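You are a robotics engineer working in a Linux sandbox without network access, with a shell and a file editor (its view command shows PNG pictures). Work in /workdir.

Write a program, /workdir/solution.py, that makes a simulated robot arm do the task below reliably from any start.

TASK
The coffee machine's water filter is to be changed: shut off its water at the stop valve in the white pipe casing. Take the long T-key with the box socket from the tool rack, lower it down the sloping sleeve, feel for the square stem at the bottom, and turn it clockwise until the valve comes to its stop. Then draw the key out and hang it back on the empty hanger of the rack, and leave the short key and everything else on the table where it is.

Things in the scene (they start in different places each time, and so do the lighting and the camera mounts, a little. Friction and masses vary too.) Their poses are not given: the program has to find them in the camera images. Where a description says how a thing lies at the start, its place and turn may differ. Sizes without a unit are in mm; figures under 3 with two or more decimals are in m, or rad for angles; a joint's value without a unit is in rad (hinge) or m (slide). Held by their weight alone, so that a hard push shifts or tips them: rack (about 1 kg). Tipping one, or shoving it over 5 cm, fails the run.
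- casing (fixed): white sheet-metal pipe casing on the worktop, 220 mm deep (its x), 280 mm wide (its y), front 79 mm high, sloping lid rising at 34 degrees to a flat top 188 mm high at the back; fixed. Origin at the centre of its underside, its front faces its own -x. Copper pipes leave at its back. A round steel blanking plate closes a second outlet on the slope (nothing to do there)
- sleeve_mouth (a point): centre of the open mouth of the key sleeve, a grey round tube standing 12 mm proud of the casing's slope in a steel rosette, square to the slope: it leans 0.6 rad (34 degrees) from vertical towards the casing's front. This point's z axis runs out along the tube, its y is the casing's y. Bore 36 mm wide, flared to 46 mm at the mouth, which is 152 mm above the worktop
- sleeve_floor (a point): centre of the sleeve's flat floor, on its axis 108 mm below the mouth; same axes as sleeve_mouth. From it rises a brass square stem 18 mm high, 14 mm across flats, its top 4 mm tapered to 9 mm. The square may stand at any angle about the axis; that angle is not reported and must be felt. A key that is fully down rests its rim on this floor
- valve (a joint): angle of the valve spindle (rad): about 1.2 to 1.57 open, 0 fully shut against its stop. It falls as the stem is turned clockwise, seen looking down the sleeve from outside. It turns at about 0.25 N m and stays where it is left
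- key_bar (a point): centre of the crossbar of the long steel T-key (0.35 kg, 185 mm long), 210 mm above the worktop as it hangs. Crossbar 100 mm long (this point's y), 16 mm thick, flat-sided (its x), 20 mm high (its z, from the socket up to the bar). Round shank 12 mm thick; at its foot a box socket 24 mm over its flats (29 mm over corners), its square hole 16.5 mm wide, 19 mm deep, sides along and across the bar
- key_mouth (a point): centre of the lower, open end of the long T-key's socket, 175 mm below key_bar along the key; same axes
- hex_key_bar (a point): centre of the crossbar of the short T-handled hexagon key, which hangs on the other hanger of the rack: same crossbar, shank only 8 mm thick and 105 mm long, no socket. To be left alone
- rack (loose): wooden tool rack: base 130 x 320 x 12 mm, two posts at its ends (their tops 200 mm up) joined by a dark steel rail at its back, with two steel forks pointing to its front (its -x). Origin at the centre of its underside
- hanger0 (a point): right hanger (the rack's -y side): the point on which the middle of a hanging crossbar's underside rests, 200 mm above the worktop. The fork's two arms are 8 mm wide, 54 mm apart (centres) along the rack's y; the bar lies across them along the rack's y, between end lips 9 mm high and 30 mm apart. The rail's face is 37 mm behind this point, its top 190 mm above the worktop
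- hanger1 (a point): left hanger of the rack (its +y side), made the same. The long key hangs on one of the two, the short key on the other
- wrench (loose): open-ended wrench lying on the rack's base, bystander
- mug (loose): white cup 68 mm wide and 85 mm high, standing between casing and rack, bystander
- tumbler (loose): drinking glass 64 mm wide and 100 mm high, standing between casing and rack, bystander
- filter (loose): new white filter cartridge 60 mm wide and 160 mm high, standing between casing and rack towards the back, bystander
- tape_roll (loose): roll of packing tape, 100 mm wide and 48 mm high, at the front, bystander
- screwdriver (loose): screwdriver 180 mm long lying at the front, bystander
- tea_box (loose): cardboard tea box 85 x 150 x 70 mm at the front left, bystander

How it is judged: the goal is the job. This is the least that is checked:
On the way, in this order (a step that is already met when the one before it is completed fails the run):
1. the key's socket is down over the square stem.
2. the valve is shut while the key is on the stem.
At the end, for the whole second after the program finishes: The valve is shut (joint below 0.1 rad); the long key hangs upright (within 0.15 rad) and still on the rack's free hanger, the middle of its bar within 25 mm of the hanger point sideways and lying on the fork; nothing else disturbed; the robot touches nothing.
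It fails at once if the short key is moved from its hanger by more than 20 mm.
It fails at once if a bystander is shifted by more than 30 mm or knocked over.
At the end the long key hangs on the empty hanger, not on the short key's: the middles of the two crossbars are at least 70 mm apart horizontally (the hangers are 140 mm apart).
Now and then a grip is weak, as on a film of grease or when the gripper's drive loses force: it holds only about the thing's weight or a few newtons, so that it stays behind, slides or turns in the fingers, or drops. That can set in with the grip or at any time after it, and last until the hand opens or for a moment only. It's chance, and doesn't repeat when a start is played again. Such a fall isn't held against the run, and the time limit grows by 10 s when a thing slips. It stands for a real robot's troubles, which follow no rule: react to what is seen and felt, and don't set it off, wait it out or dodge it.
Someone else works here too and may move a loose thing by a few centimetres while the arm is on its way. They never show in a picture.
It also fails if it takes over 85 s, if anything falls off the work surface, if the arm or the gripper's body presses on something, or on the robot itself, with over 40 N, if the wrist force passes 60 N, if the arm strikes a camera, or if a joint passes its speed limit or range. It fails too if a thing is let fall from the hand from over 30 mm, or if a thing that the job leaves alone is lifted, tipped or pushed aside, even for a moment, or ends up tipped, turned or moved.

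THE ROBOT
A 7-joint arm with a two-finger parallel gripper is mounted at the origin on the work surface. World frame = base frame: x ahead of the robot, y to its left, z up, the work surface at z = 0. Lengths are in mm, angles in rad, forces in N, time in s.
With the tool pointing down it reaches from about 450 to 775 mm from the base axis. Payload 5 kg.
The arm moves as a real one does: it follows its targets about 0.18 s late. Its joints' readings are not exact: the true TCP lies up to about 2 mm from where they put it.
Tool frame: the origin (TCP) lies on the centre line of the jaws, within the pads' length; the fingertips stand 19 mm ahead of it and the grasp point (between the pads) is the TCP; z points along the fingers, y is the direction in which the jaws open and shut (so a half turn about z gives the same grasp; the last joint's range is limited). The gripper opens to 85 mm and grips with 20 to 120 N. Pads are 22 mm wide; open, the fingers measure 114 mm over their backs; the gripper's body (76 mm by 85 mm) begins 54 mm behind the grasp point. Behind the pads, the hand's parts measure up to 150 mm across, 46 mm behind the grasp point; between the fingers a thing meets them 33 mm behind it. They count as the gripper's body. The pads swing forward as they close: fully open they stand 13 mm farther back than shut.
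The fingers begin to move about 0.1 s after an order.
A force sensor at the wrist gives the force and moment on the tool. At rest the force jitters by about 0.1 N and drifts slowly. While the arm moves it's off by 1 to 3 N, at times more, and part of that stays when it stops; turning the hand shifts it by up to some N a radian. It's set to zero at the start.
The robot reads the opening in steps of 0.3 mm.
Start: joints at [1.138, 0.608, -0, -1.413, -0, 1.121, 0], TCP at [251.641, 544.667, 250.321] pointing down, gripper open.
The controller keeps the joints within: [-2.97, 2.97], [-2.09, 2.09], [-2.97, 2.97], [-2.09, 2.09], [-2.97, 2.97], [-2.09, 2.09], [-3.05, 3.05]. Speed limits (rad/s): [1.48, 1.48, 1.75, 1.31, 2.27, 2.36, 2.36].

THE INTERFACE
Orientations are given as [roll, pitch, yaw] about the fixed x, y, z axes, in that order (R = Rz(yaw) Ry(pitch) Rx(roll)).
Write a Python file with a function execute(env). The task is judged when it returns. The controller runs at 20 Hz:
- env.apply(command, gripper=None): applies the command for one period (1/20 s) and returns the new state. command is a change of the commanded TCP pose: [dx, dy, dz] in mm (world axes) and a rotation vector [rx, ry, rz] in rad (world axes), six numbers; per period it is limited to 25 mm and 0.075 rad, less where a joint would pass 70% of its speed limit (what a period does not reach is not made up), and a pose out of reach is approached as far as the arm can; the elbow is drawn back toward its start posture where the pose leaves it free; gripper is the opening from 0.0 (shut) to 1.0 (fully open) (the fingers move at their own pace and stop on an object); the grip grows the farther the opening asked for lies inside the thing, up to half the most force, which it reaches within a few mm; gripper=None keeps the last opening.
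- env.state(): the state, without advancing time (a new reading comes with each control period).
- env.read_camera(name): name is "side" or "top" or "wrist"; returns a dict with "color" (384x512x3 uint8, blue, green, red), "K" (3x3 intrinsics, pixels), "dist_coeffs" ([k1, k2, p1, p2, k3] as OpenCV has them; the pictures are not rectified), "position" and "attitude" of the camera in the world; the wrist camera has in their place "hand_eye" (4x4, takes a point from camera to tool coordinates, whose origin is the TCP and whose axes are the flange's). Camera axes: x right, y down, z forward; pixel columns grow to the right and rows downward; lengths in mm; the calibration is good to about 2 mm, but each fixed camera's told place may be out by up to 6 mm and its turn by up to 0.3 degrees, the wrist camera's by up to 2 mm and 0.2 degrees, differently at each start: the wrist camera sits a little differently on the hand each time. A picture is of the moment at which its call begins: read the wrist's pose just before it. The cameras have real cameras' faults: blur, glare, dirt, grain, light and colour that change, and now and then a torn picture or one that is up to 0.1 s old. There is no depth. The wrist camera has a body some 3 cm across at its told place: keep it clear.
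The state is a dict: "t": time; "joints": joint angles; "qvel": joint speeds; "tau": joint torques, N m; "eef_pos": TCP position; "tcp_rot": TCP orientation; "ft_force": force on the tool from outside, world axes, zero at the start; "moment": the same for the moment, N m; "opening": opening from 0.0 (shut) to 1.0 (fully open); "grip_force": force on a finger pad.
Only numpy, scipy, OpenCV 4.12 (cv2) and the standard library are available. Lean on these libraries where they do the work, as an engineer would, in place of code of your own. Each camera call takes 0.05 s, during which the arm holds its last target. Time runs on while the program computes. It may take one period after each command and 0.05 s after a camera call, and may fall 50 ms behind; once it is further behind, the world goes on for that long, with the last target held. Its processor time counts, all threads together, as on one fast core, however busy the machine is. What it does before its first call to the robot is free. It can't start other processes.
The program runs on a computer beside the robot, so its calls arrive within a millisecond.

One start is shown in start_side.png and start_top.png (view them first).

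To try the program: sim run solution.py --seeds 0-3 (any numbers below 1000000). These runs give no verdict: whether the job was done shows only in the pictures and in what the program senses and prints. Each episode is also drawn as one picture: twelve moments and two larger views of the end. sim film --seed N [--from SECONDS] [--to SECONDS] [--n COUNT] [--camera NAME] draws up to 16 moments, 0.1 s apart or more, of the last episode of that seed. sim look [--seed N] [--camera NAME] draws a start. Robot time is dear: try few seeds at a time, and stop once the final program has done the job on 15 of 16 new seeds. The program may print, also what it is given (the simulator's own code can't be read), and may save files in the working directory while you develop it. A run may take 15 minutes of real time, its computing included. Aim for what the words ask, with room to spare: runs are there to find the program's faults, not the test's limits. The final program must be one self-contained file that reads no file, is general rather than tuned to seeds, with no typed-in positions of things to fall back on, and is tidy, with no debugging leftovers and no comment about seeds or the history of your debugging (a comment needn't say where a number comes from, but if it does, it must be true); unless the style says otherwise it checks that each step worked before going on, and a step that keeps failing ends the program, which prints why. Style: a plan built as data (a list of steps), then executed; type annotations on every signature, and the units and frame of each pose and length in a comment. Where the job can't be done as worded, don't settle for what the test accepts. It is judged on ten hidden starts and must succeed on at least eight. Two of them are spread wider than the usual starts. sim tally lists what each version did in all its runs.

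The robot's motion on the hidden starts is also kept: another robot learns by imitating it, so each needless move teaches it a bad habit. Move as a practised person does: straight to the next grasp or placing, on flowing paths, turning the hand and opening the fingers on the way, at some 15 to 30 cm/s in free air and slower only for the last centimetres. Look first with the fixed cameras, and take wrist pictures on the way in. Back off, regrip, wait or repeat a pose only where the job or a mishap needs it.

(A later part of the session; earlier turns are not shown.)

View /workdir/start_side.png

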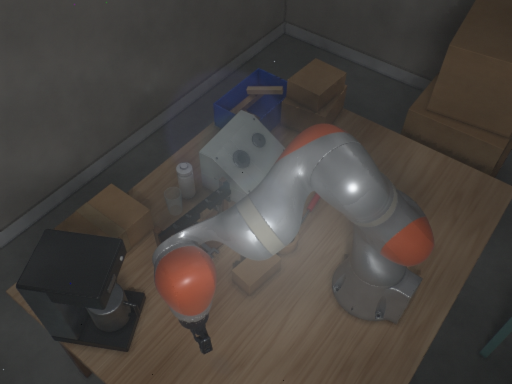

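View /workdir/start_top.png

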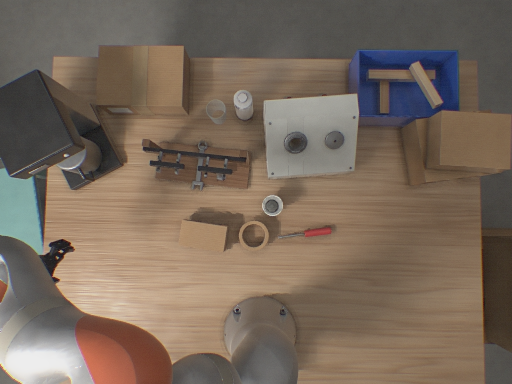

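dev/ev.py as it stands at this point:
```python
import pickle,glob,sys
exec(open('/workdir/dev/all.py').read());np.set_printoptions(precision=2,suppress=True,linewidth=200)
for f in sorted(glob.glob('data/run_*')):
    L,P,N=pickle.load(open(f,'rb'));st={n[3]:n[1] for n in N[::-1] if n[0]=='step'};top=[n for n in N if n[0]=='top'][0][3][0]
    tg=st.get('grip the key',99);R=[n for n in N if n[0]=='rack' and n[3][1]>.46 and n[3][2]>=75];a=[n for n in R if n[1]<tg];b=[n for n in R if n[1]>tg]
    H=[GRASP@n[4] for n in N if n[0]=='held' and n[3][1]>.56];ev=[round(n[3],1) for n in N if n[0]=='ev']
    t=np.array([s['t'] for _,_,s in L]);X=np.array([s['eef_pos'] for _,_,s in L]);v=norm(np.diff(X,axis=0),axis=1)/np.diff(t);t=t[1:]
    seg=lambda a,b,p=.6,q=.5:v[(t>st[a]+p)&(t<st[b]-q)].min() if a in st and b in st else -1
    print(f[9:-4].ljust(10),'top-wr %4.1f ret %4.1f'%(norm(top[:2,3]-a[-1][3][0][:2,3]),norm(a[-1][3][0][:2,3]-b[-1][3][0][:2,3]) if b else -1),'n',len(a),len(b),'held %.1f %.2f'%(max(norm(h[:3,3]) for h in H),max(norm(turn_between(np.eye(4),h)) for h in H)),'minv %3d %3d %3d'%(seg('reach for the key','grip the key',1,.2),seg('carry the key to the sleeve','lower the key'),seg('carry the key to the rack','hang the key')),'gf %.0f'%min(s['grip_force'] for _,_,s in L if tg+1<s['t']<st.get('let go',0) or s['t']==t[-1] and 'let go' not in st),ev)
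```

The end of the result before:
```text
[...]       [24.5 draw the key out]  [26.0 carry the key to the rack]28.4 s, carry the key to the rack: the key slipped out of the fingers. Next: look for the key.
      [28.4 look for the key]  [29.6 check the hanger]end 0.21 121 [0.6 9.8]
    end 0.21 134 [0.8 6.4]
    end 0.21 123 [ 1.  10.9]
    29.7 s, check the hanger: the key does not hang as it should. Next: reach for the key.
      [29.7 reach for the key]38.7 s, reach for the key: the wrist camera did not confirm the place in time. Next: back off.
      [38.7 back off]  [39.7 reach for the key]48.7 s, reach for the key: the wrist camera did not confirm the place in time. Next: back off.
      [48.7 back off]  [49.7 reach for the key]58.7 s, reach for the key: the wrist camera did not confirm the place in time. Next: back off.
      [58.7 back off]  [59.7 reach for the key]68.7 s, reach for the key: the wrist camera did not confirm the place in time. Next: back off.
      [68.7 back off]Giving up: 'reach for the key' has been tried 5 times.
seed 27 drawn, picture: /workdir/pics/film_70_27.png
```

```bash
cd /workdir && python3 dev/show.py 360_12923 4 16
```

View /workdir/w.png

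View /workdir/z.png

View /workdir/pics/film_70_27.png

```text

 4.38 p8 step carry the key to the sleeve 
 4.78 p9 held r-0.1 0.52/116 [-1.2 -0.3 -0.1] 0.000 | casing 0.00/0 [565.5 311.2 152. ] -0.005 | 
 5.08 p10 held r-0.5 0.63/116 [-1.6 -0.1 -0.4] -0.000 | casing 0.00/0 [565.5 311.2 152. ] -0.005 | 
 5.38 p11 held r-1.2 0.63/117 [-1.1  0.1 -1. ] -0.000 | casing 0.00/0 [565.5 311.2 152. ] -0.005 | 
 5.68 p12 held r-0.1 0.71/116 [-0.7  0.1 -0.3] -0.000 | casing 0.00/0 [565.5 311.2 152. ] -0.005 | 
 5.98 p13 held r0.9 0.45/116 [-0.2  0.4 -0.1] -0.000 | casing 0.00/0 [565.5 311.2 152. ] -0.005 | 
 6.28 p14 held r11.1 0.56/96 [-0.2  0.  -4.1] -0.000 | casing 0.00/0 [565.5 311.2 152. ] -0.005 | 
 6.59 p15 held r0.6 0.31/116 [ 0.1  0.2 -0.8] -0.000 | casing 0.00/0 [565.5 311.2 152. ] -0.005 | 
 6.89 p16 held r11.0 0.49/97 [-0.4 -0.4 -3.9] -0.000 | casing 0.00/0 [565.5 311.2 152. ] -0.005 | 
 7.20 p17 held r64.5 0.55/78 [ -0.7   0.  -17.7] -0.000 | casing 0.35/26 [570.9 309.7 152.4] -0.004 | 
 7.46 p18 held r1.9 0.37/116 [-0.7  0.1  0. ] -0.000 | casing 0.54/38 [570.2 309.5 152.6] -0.005 | 
 7.61 p19 held r2.1 0.33/116 [-0.8  0.  -0.3] -0.000 | casing 0.48/46 [570.5 309.8 152.3] -0.005 | 
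 7.76 p20 held r1.9 0.31/116 [-0.7  0.1 -0.1] -0.000 | casing 0.48/56 [571.1 308.6 151.9] -0.005 | 
 7.91 p21 held r1.9 0.34/117 [-0.7 -0.  -0.2] -0.000 | casing 0.48/59 [571.  308.  151.7] -0.005 | 
 8.06 p22 held r1.8 0.35/117 [-0.6  0.  -0.2] -0.000 | casing 0.48/61 [571.1 307.8 151.6] -0.005 | 
 8.21 p23 held r1.8 0.34/117 [-0.7 -0.  -0.2] -0.000 | casing 0.46/61 [571.  307.5 151.6] -0.005 | 
 8.36 p24 held r1.9 0.35/117 [-0.8 -0.  -0.3] -0.000 | casing 0.47/61 [571.1 307.3 151.6] -0.005 | 
 8.51 p25 held r1.9 0.35/117 [-0.8 -0.1 -0.3] -0.000 | casing 0.46/61 [571.1 307.1 151.6] -0.005 | 
 8.66 p26 held r1.8 0.36/117 [-0.8 -0.1 -0.4] -0.000 | casing 0.45/61 [571.  307.2 151.6] -0.005 | 
 8.81 p27 held r1.8 0.36/117 [-0.8 -0.1 -0.4] -0.000 | casing 0.45/61 [571.  307.3 151.6] -0.005 | 
 8.96 p28 held r1.8 0.33/117 [-0.8 -0.1 -0.4] -0.000 | casing 0.46/61 [571.1 307.2 151.6] -0.005 | 
 9.11 p29 held r1.7 0.34/117 [-0.8 -0.1 -0.4] -0.000 | casing 0.47/61 [571.2 307.  151.6] -0.005 | 
 9.26 p30 held r1.6 0.34/117 [-0.9 -0.1 -0.4] -0.000 | casing 0.47/61 [571.1 307.  151.6] -0.005 | 
 9.41 p31 held r0.1 0.33/117 [-0.8 -0.3 -0. ] 0.000 | casing 0.44/61 [571.  307.3 151.6] -0.005 | 
 9.56 p32 held r1.7 0.34/117 [-0.9 -0.1 -0.4] -0.000 | casing 0.46/61 [571.1 307.2 151.6] -0.005 | 
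 9.71 p33 held r-0.8 0.41/130 [ -0.9  -0.8 -20.2] -0.000 | casing 0.43/61 [571.2 307.1 151.6] -0.005 | 
 9.88 p34 held r-0.8 0.42/130 [ -0.9  -0.8 -20.1] -0.000 | casing 0.45/61 [571.1 307.3 151.6] -0.005 | 
10.04 p35 held r-1.4 0.42/117 [ -0.9   0.6 -18.7] -0.000 | casing 0.45/61 [570.7 308.1 151.7] -0.005 | 
10.21 p36 held r-1.5 0.42/117 [ -0.9   0.6 -18.7] -0.000 | casing 0.45/61 [570.9 308.  151.7] -0.005 | 
10.38 p37 held r-1.5 0.44/117 [ -1.    0.6 -18.8] -0.000 | casing 0.46/61 [571.  307.7 151.6] -0.005 | 
10.55 p38 held r-1.0 0.41/117 [ -1.    0.5 -18.4] -0.000 | casing 0.44/61 [571.  307.4 151.6] -0.005 | 
10.72 p39 held r-0.3 0.43/117 [ -1.    0.3 -17.9] -0.000 | casing 0.44/62 [571.6 307.2 151.5] -0.005 | 
10.88 p40 held r0.4 0.44/117 [ -1.1   0.1 -17.3] -0.000 | casing 0.45/63 [571.5 307.2 151.5] -0.005 | 
11.04 p41 held r1.1 0.41/117 [ -1.1  -0.  -16.5] -0.000 | casing 0.45/64 [571.8 306.6 151.4] -0.005 | 
11.20 p42 held r1.8 0.45/117 [ -1.2  -0.3 -16. ] -0.000 | casing 0.49/66 [572.2 306.2 151.3] -0.005 | 
11.36 p43 held r2.4 0.47/117 [ -1.2  -0.4 -15.4] -0.000 | casing 0.47/66 [572.  306.1 151.3] -0.005 | 
11.36 p43 step lower the key 
14.58 p43 step look for the key 
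14.78 p43 step take the key from the sleeve 
15.58 p44 rest 0.28/99 [500.5 307.8 208.3] 0.485 | 
15.58 p44 step take the key from the sleeve
```

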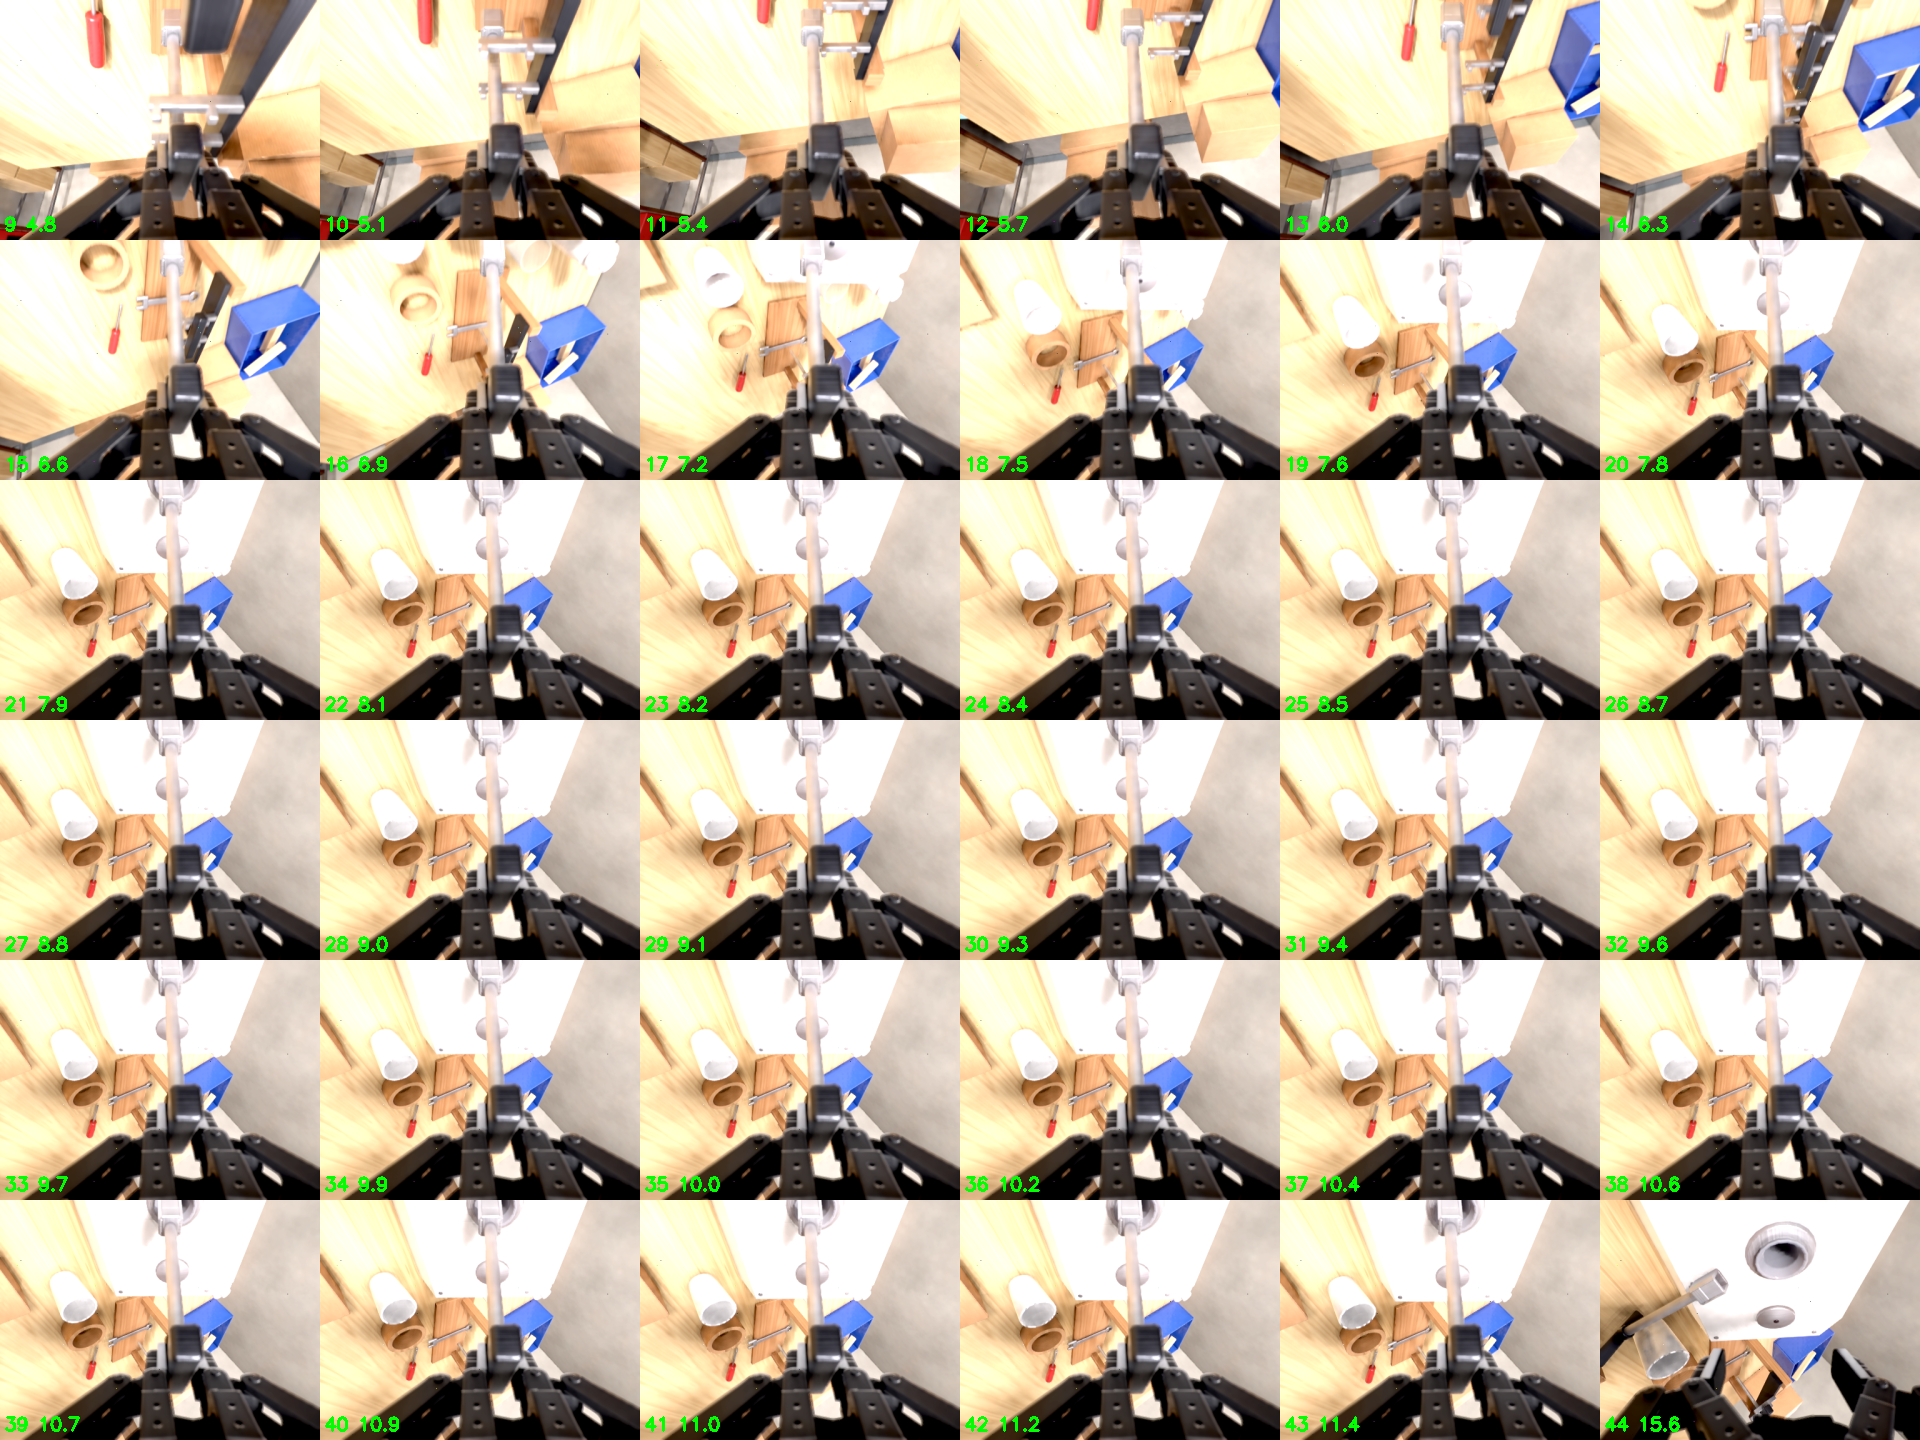

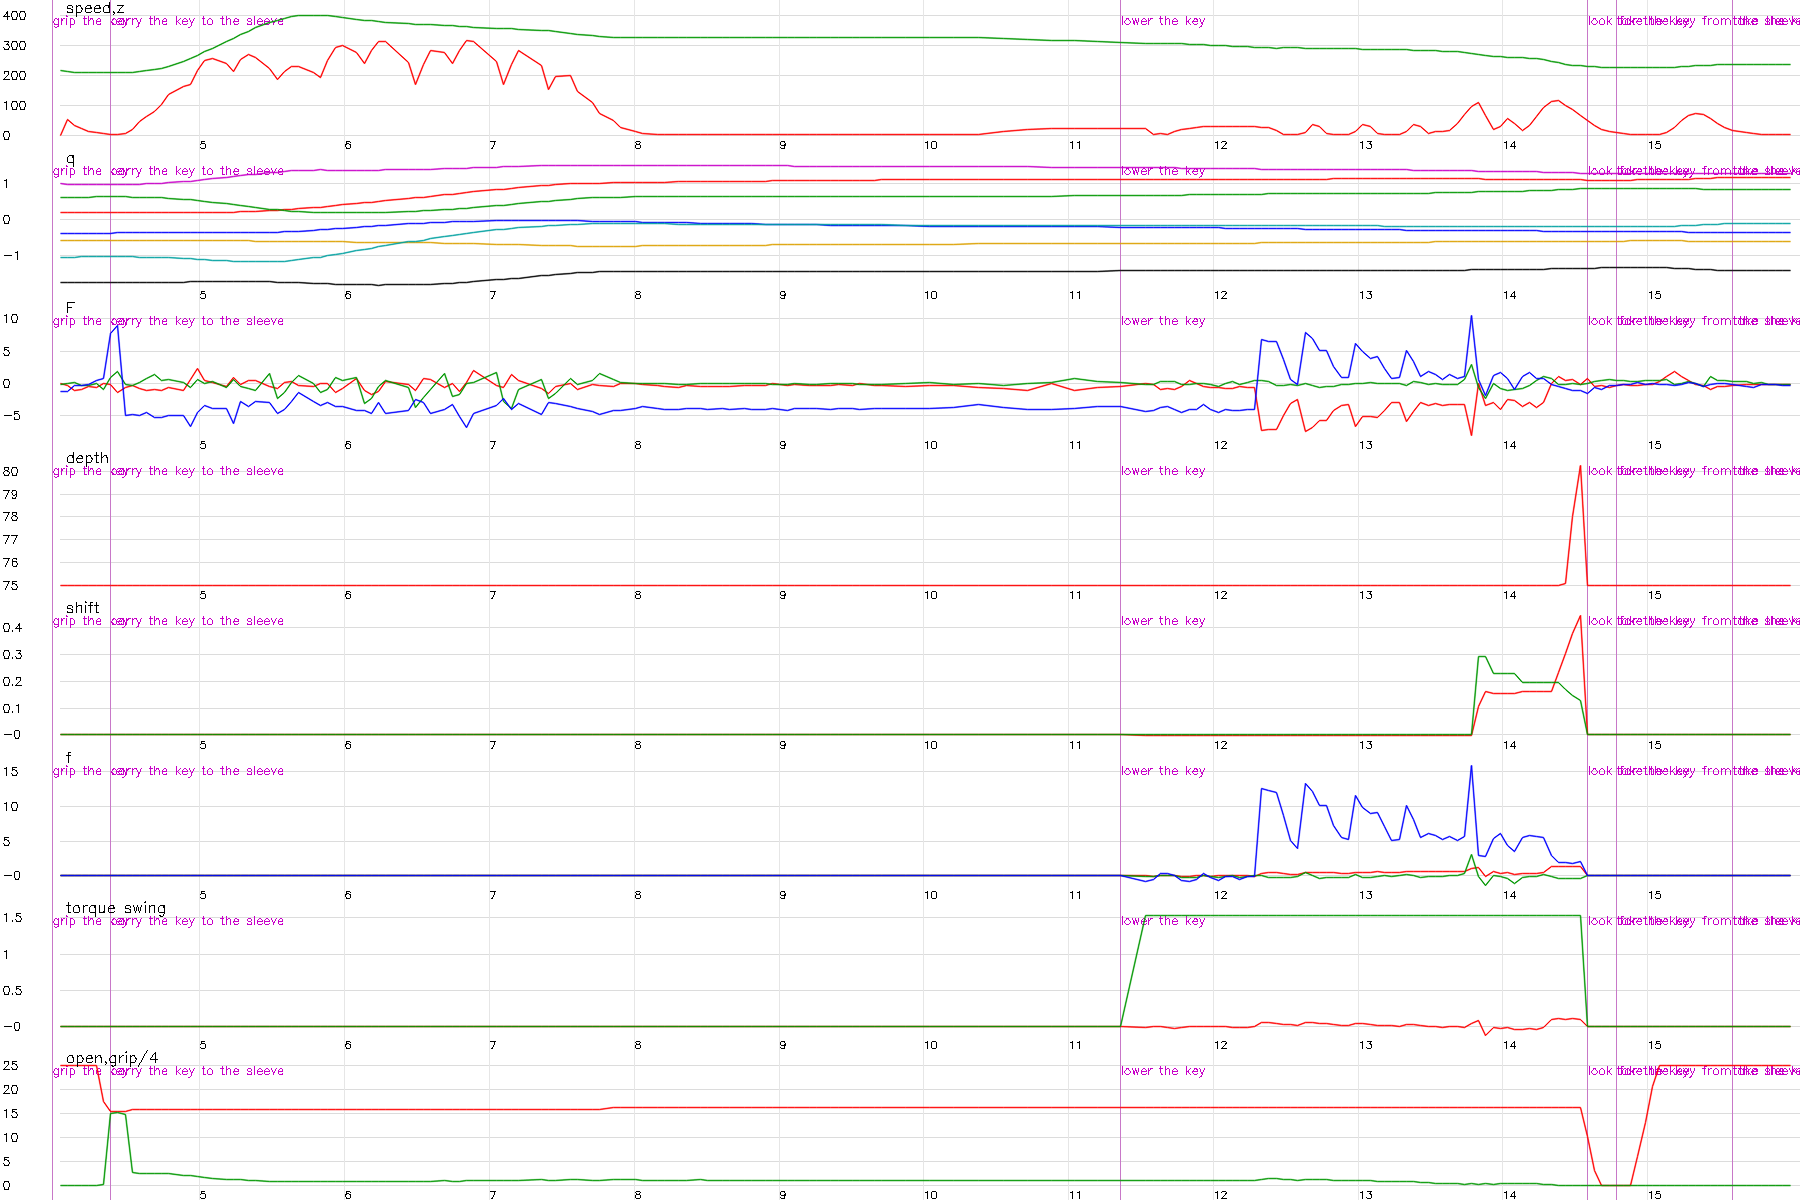

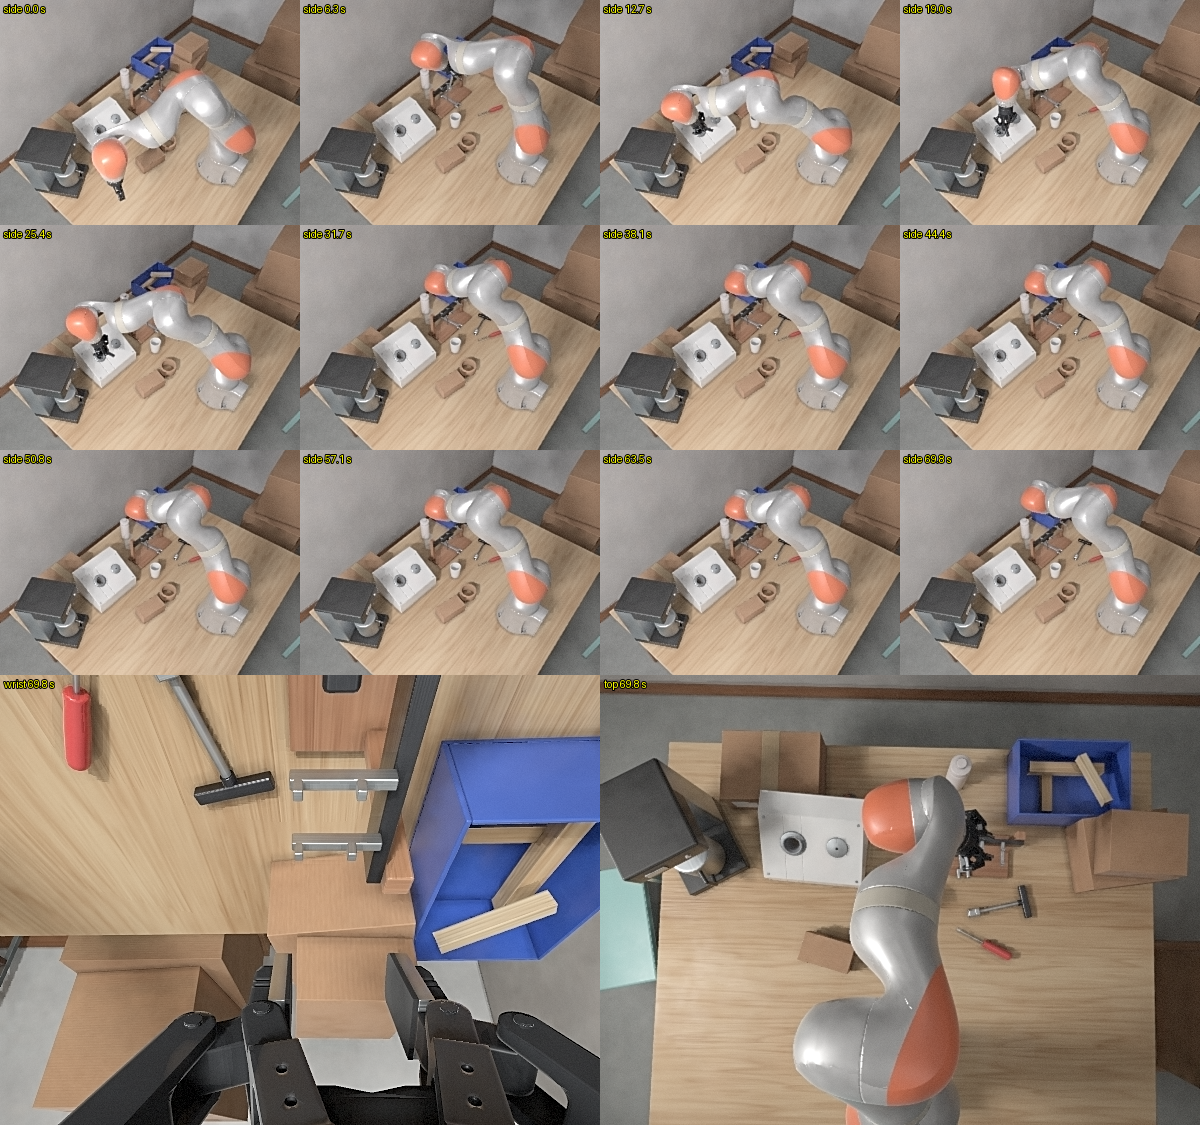

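```bash
cd /workdir && rm -f data/run_*.tmp; python3 - <<'E'
import pickle,glob,os
exec(open('/workdir/dev/all.py').read());np.set_printoptions(precision=2,suppress=True,linewidth=220)
L,P,N=pickle.load(open('data/run_360_12923.pkl','rb'))
for c,g,s in L:
    if 10.1<s['t']<11.6: print(round(s['t'],2),c)
for n in N:
    if n[0]=='g' and 12.1<n[1]<13: print(round(n[1],2),np.array(n[3:]))
fs=sorted(glob.glob('data/run_*'),key=os.path.getmtime)
for f in fs:
    try: L,P,N=pickle.load(open(f,'rb'))
    except Exception: os.remove(f); continue
    C=[n[3] for n in N if n[0]=='casing' and n[3][2]>20]
    if not C: continue
    last=(C[-1][0]@SLEEVE)[:3,3]
    H=[n[3][1] for n in N if n[0]=='held']
    print(f[9:-4].ljust(10),' '.join('%.2f/%d(%.0f)'%(c[1],c[2],norm((c[0]@SLEEVE)[:3,3]-last)) for c in C[:9]),' held',np.percentile(H,[0,20,50]))
E
```

```text
10.21 [ 0.  0. -0. -0. -0.  0.]
10.38 [ 1.91 -0.01 -2.79 -0.   -0.    0.  ]
10.55 [ 1.98 -0.01 -2.89 -0.   -0.    0.  ]
10.72 [ 1.98 -0.01 -2.89 -0.   -0.    0.  ]
10.88 [ 1.98 -0.01 -2.89 -0.   -0.    0.  ]
11.04 [ 1.98 -0.01 -2.89 -0.   -0.    0.  ]
11.2 [ 1.98 -0.01 -2.89 -0.   -0.    0.  ]
11.36 [ 1.92 -0.01 -2.8  -0.   -0.    0.  ]
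11.53 [-1.94  0.01  2.83 -0.    0.    0.  ]
11.58 [ 0.85 -0.   -1.24  0.    0.    0.  ]
12.13 [-0.06  1.54 -0.   -0.    0.01  0.01 -0.13 -0.01 30.    0.  ]
12.18 [ 1.44  1.54 -0.   -0.    0.01 -0.17 -0.52 -0.   30.    0.  ]
12.23 [ 2.94  1.54 -0.   -0.    0.05 -0.03 -0.11 -0.01 30.    0.  ]
12.28 [ 4.44  1.54 -0.   -0.   -0.02  0.05 -0.07  0.   30.    0.  ]
12.33 [ 5.94  1.54 -0.   -0.    0.41  0.   12.59  0.05 30.    0.  ]
12.38 [ 5.92  1.54 -0.   -0.    0.43 -0.17 12.32  0.06 -0.5   0.  ]
12.43 [ 5.89  1.54 -0.   -0.    0.45 -0.25 12.05  0.05 -0.46  0.  ]
12.48 [ 5.87  1.54 -0.   -0.    0.37 -0.19  8.65  0.04 -0.43  0.  ]
12.53 [ 5.87  1.54 -0.   -0.    0.25 -0.18  5.09  0.03  0.05  0.  ]
12.58 [ 7.13  1.54 -0.   -0.    0.23 -0.11  3.97  0.02 25.05  0.  ]
12.63 [ 9.63  1.54 -0.   -0.    0.51  0.43 13.29  0.05 50.05  0.  ]
12.68 [ 9.6   1.54 -0.   -0.    0.52  0.04 12.13  0.05 -0.6   0.  ]
12.73 [ 9.58  1.54 -0.   -0.    0.47 -0.43 10.09  0.04 -0.44  0.  ]
12.78 [ 9.57  1.54 -0.   -0.    0.5  -0.28 10.08  0.05 -0.15  0.  ]
12.83 [ 9.56  1.54 -0.   -0.    0.43 -0.27  7.17  0.03 -0.15  0.  ]
12.88 [ 9.58  1.54 -0.   -0.    0.39 -0.18  5.46  0.02  0.26  0.  ]
12.93 [10.84  1.54 -0.   -0.    0.37 -0.17  5.3   0.02 25.26  0.  ]
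12.98 [13.35  1.54 -0.   -0.    0.51  0.21 11.56  0.04 50.26  0.  ]
248_12954  0.91/24(3) 0.89/66(3) 0.90/100(3) 0.86/113(3) 0.84/117(3) 0.80/68(2) 0.82/54(1) 0.75/62(0)  held [0.54 0.64 0.69]
156_13042  0.67/26(4) 0.78/42(3) 0.70/59(0) 0.75/63(0)  held [0.48 0.53 0.57]
333_13048  0.56/59(4) 0.71/73(3) 0.60/70(3) 0.69/55(1) 0.74/61(0)  held [0.37 0.51 0.62]
66_13098   0.92/29(3) 0.84/34(3) 0.85/39(3) 0.83/64(3) 0.86/71(3) 0.74/76(3) 0.71/74(2) 0.73/66(0)  held [0.54 0.62 0.73]
82_13101   0.89/54(4) 0.91/79(5) 0.91/98(6) 0.88/111(6) 0.83/90(5) 0.70/55(4) 0.86/57(0) 0.82/65(0)  held [0.56 0.62 0.67]
135_13062  0.74/35(3) 0.73/47(2) 0.71/62(0)  held [0.47 0.63 0.69]
230_12927  0.77/22(5) 0.82/42(3) 0.79/57(1) 0.73/64(0)  held [0.49 0.61 0.66]
159_12970  0.64/23(4) 0.76/41(3) 0.76/57(1) 0.78/64(0)  held [0.57 0.63 0.72]
165_13057  0.72/26(5) 0.90/38(3) 0.89/49(2) 0.89/62(0)  held [0.59 0.67 0.7 ]
203_13048  0.61/54(3) 0.64/80(2) 0.73/69(2) 0.76/57(1) 0.67/65(0)  held [0.46 0.55 0.64]
281_12897  0.93/23(5) 0.59/74(5) 0.76/109(6) 0.79/115(6) 0.88/118(5) 0.85/115(4) 0.85/91(4) 0.77/54(2) 0.73/56(0)  held [0.55 0.65 0.7 ]
-64_13017  0.69/35(3) 0.60/49(9) 0.68/57(0) 0.66/61(0) 0.67/63(0)  held [0.55 0.58 0.66]
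-10_13027  0.59/34(4) 0.55/53(2) 0.71/73(0)  held [0.49 0.55 0.63]
86_12985   0.84/30(4) 0.63/41(4) 0.57/62(1) 0.64/66(0)  held [0.5  0.6  0.67]
332_13057  0.67/36(3) 0.72/46(1) 0.74/61(0)  held [0.54 0.64 0.75]
41_12768   0.77/27(4) 0.75/42(2) 0.73/59(0) 0.68/62(0)  held [0.35 0.56 0.62]
11_13070   0.94/36(3) 0.84/53(2) 0.89/57(2) 0.82/78(2) 0.47/107(8) 0.62/96(2) 0.68/73(2) 0.64/74(2) 0.54/74(1)  held [0.59 0.64 0.74]
325_12894  0.71/34(5) 0.72/70(6) 0.73/81(7) 0.77/100(7) 0.81/105(6) 0.84/116(5) 0.88/114(4) 0.92/118(4) 0.77/60(3)  held [0.49 0.57 0.77]
360_12923  0.35/26(4) 0.54/38(4) 0.48/46(4) 0.48/56(3) 0.48/59(2) 0.48/61(2) 0.46/61(2) 0.47/61(1) 0.46/61(1)  held [0.31 0.34 0.41]
289_13086  0.84/31(8) 0.95/32(8) 0.94/45(8) 0.90/73(4) 0.77/103(4) 0.69/105(3) 0.68/85(1) 0.66/79(1) 0.66/74(1)  held [0.21 0.43 0.54]
```

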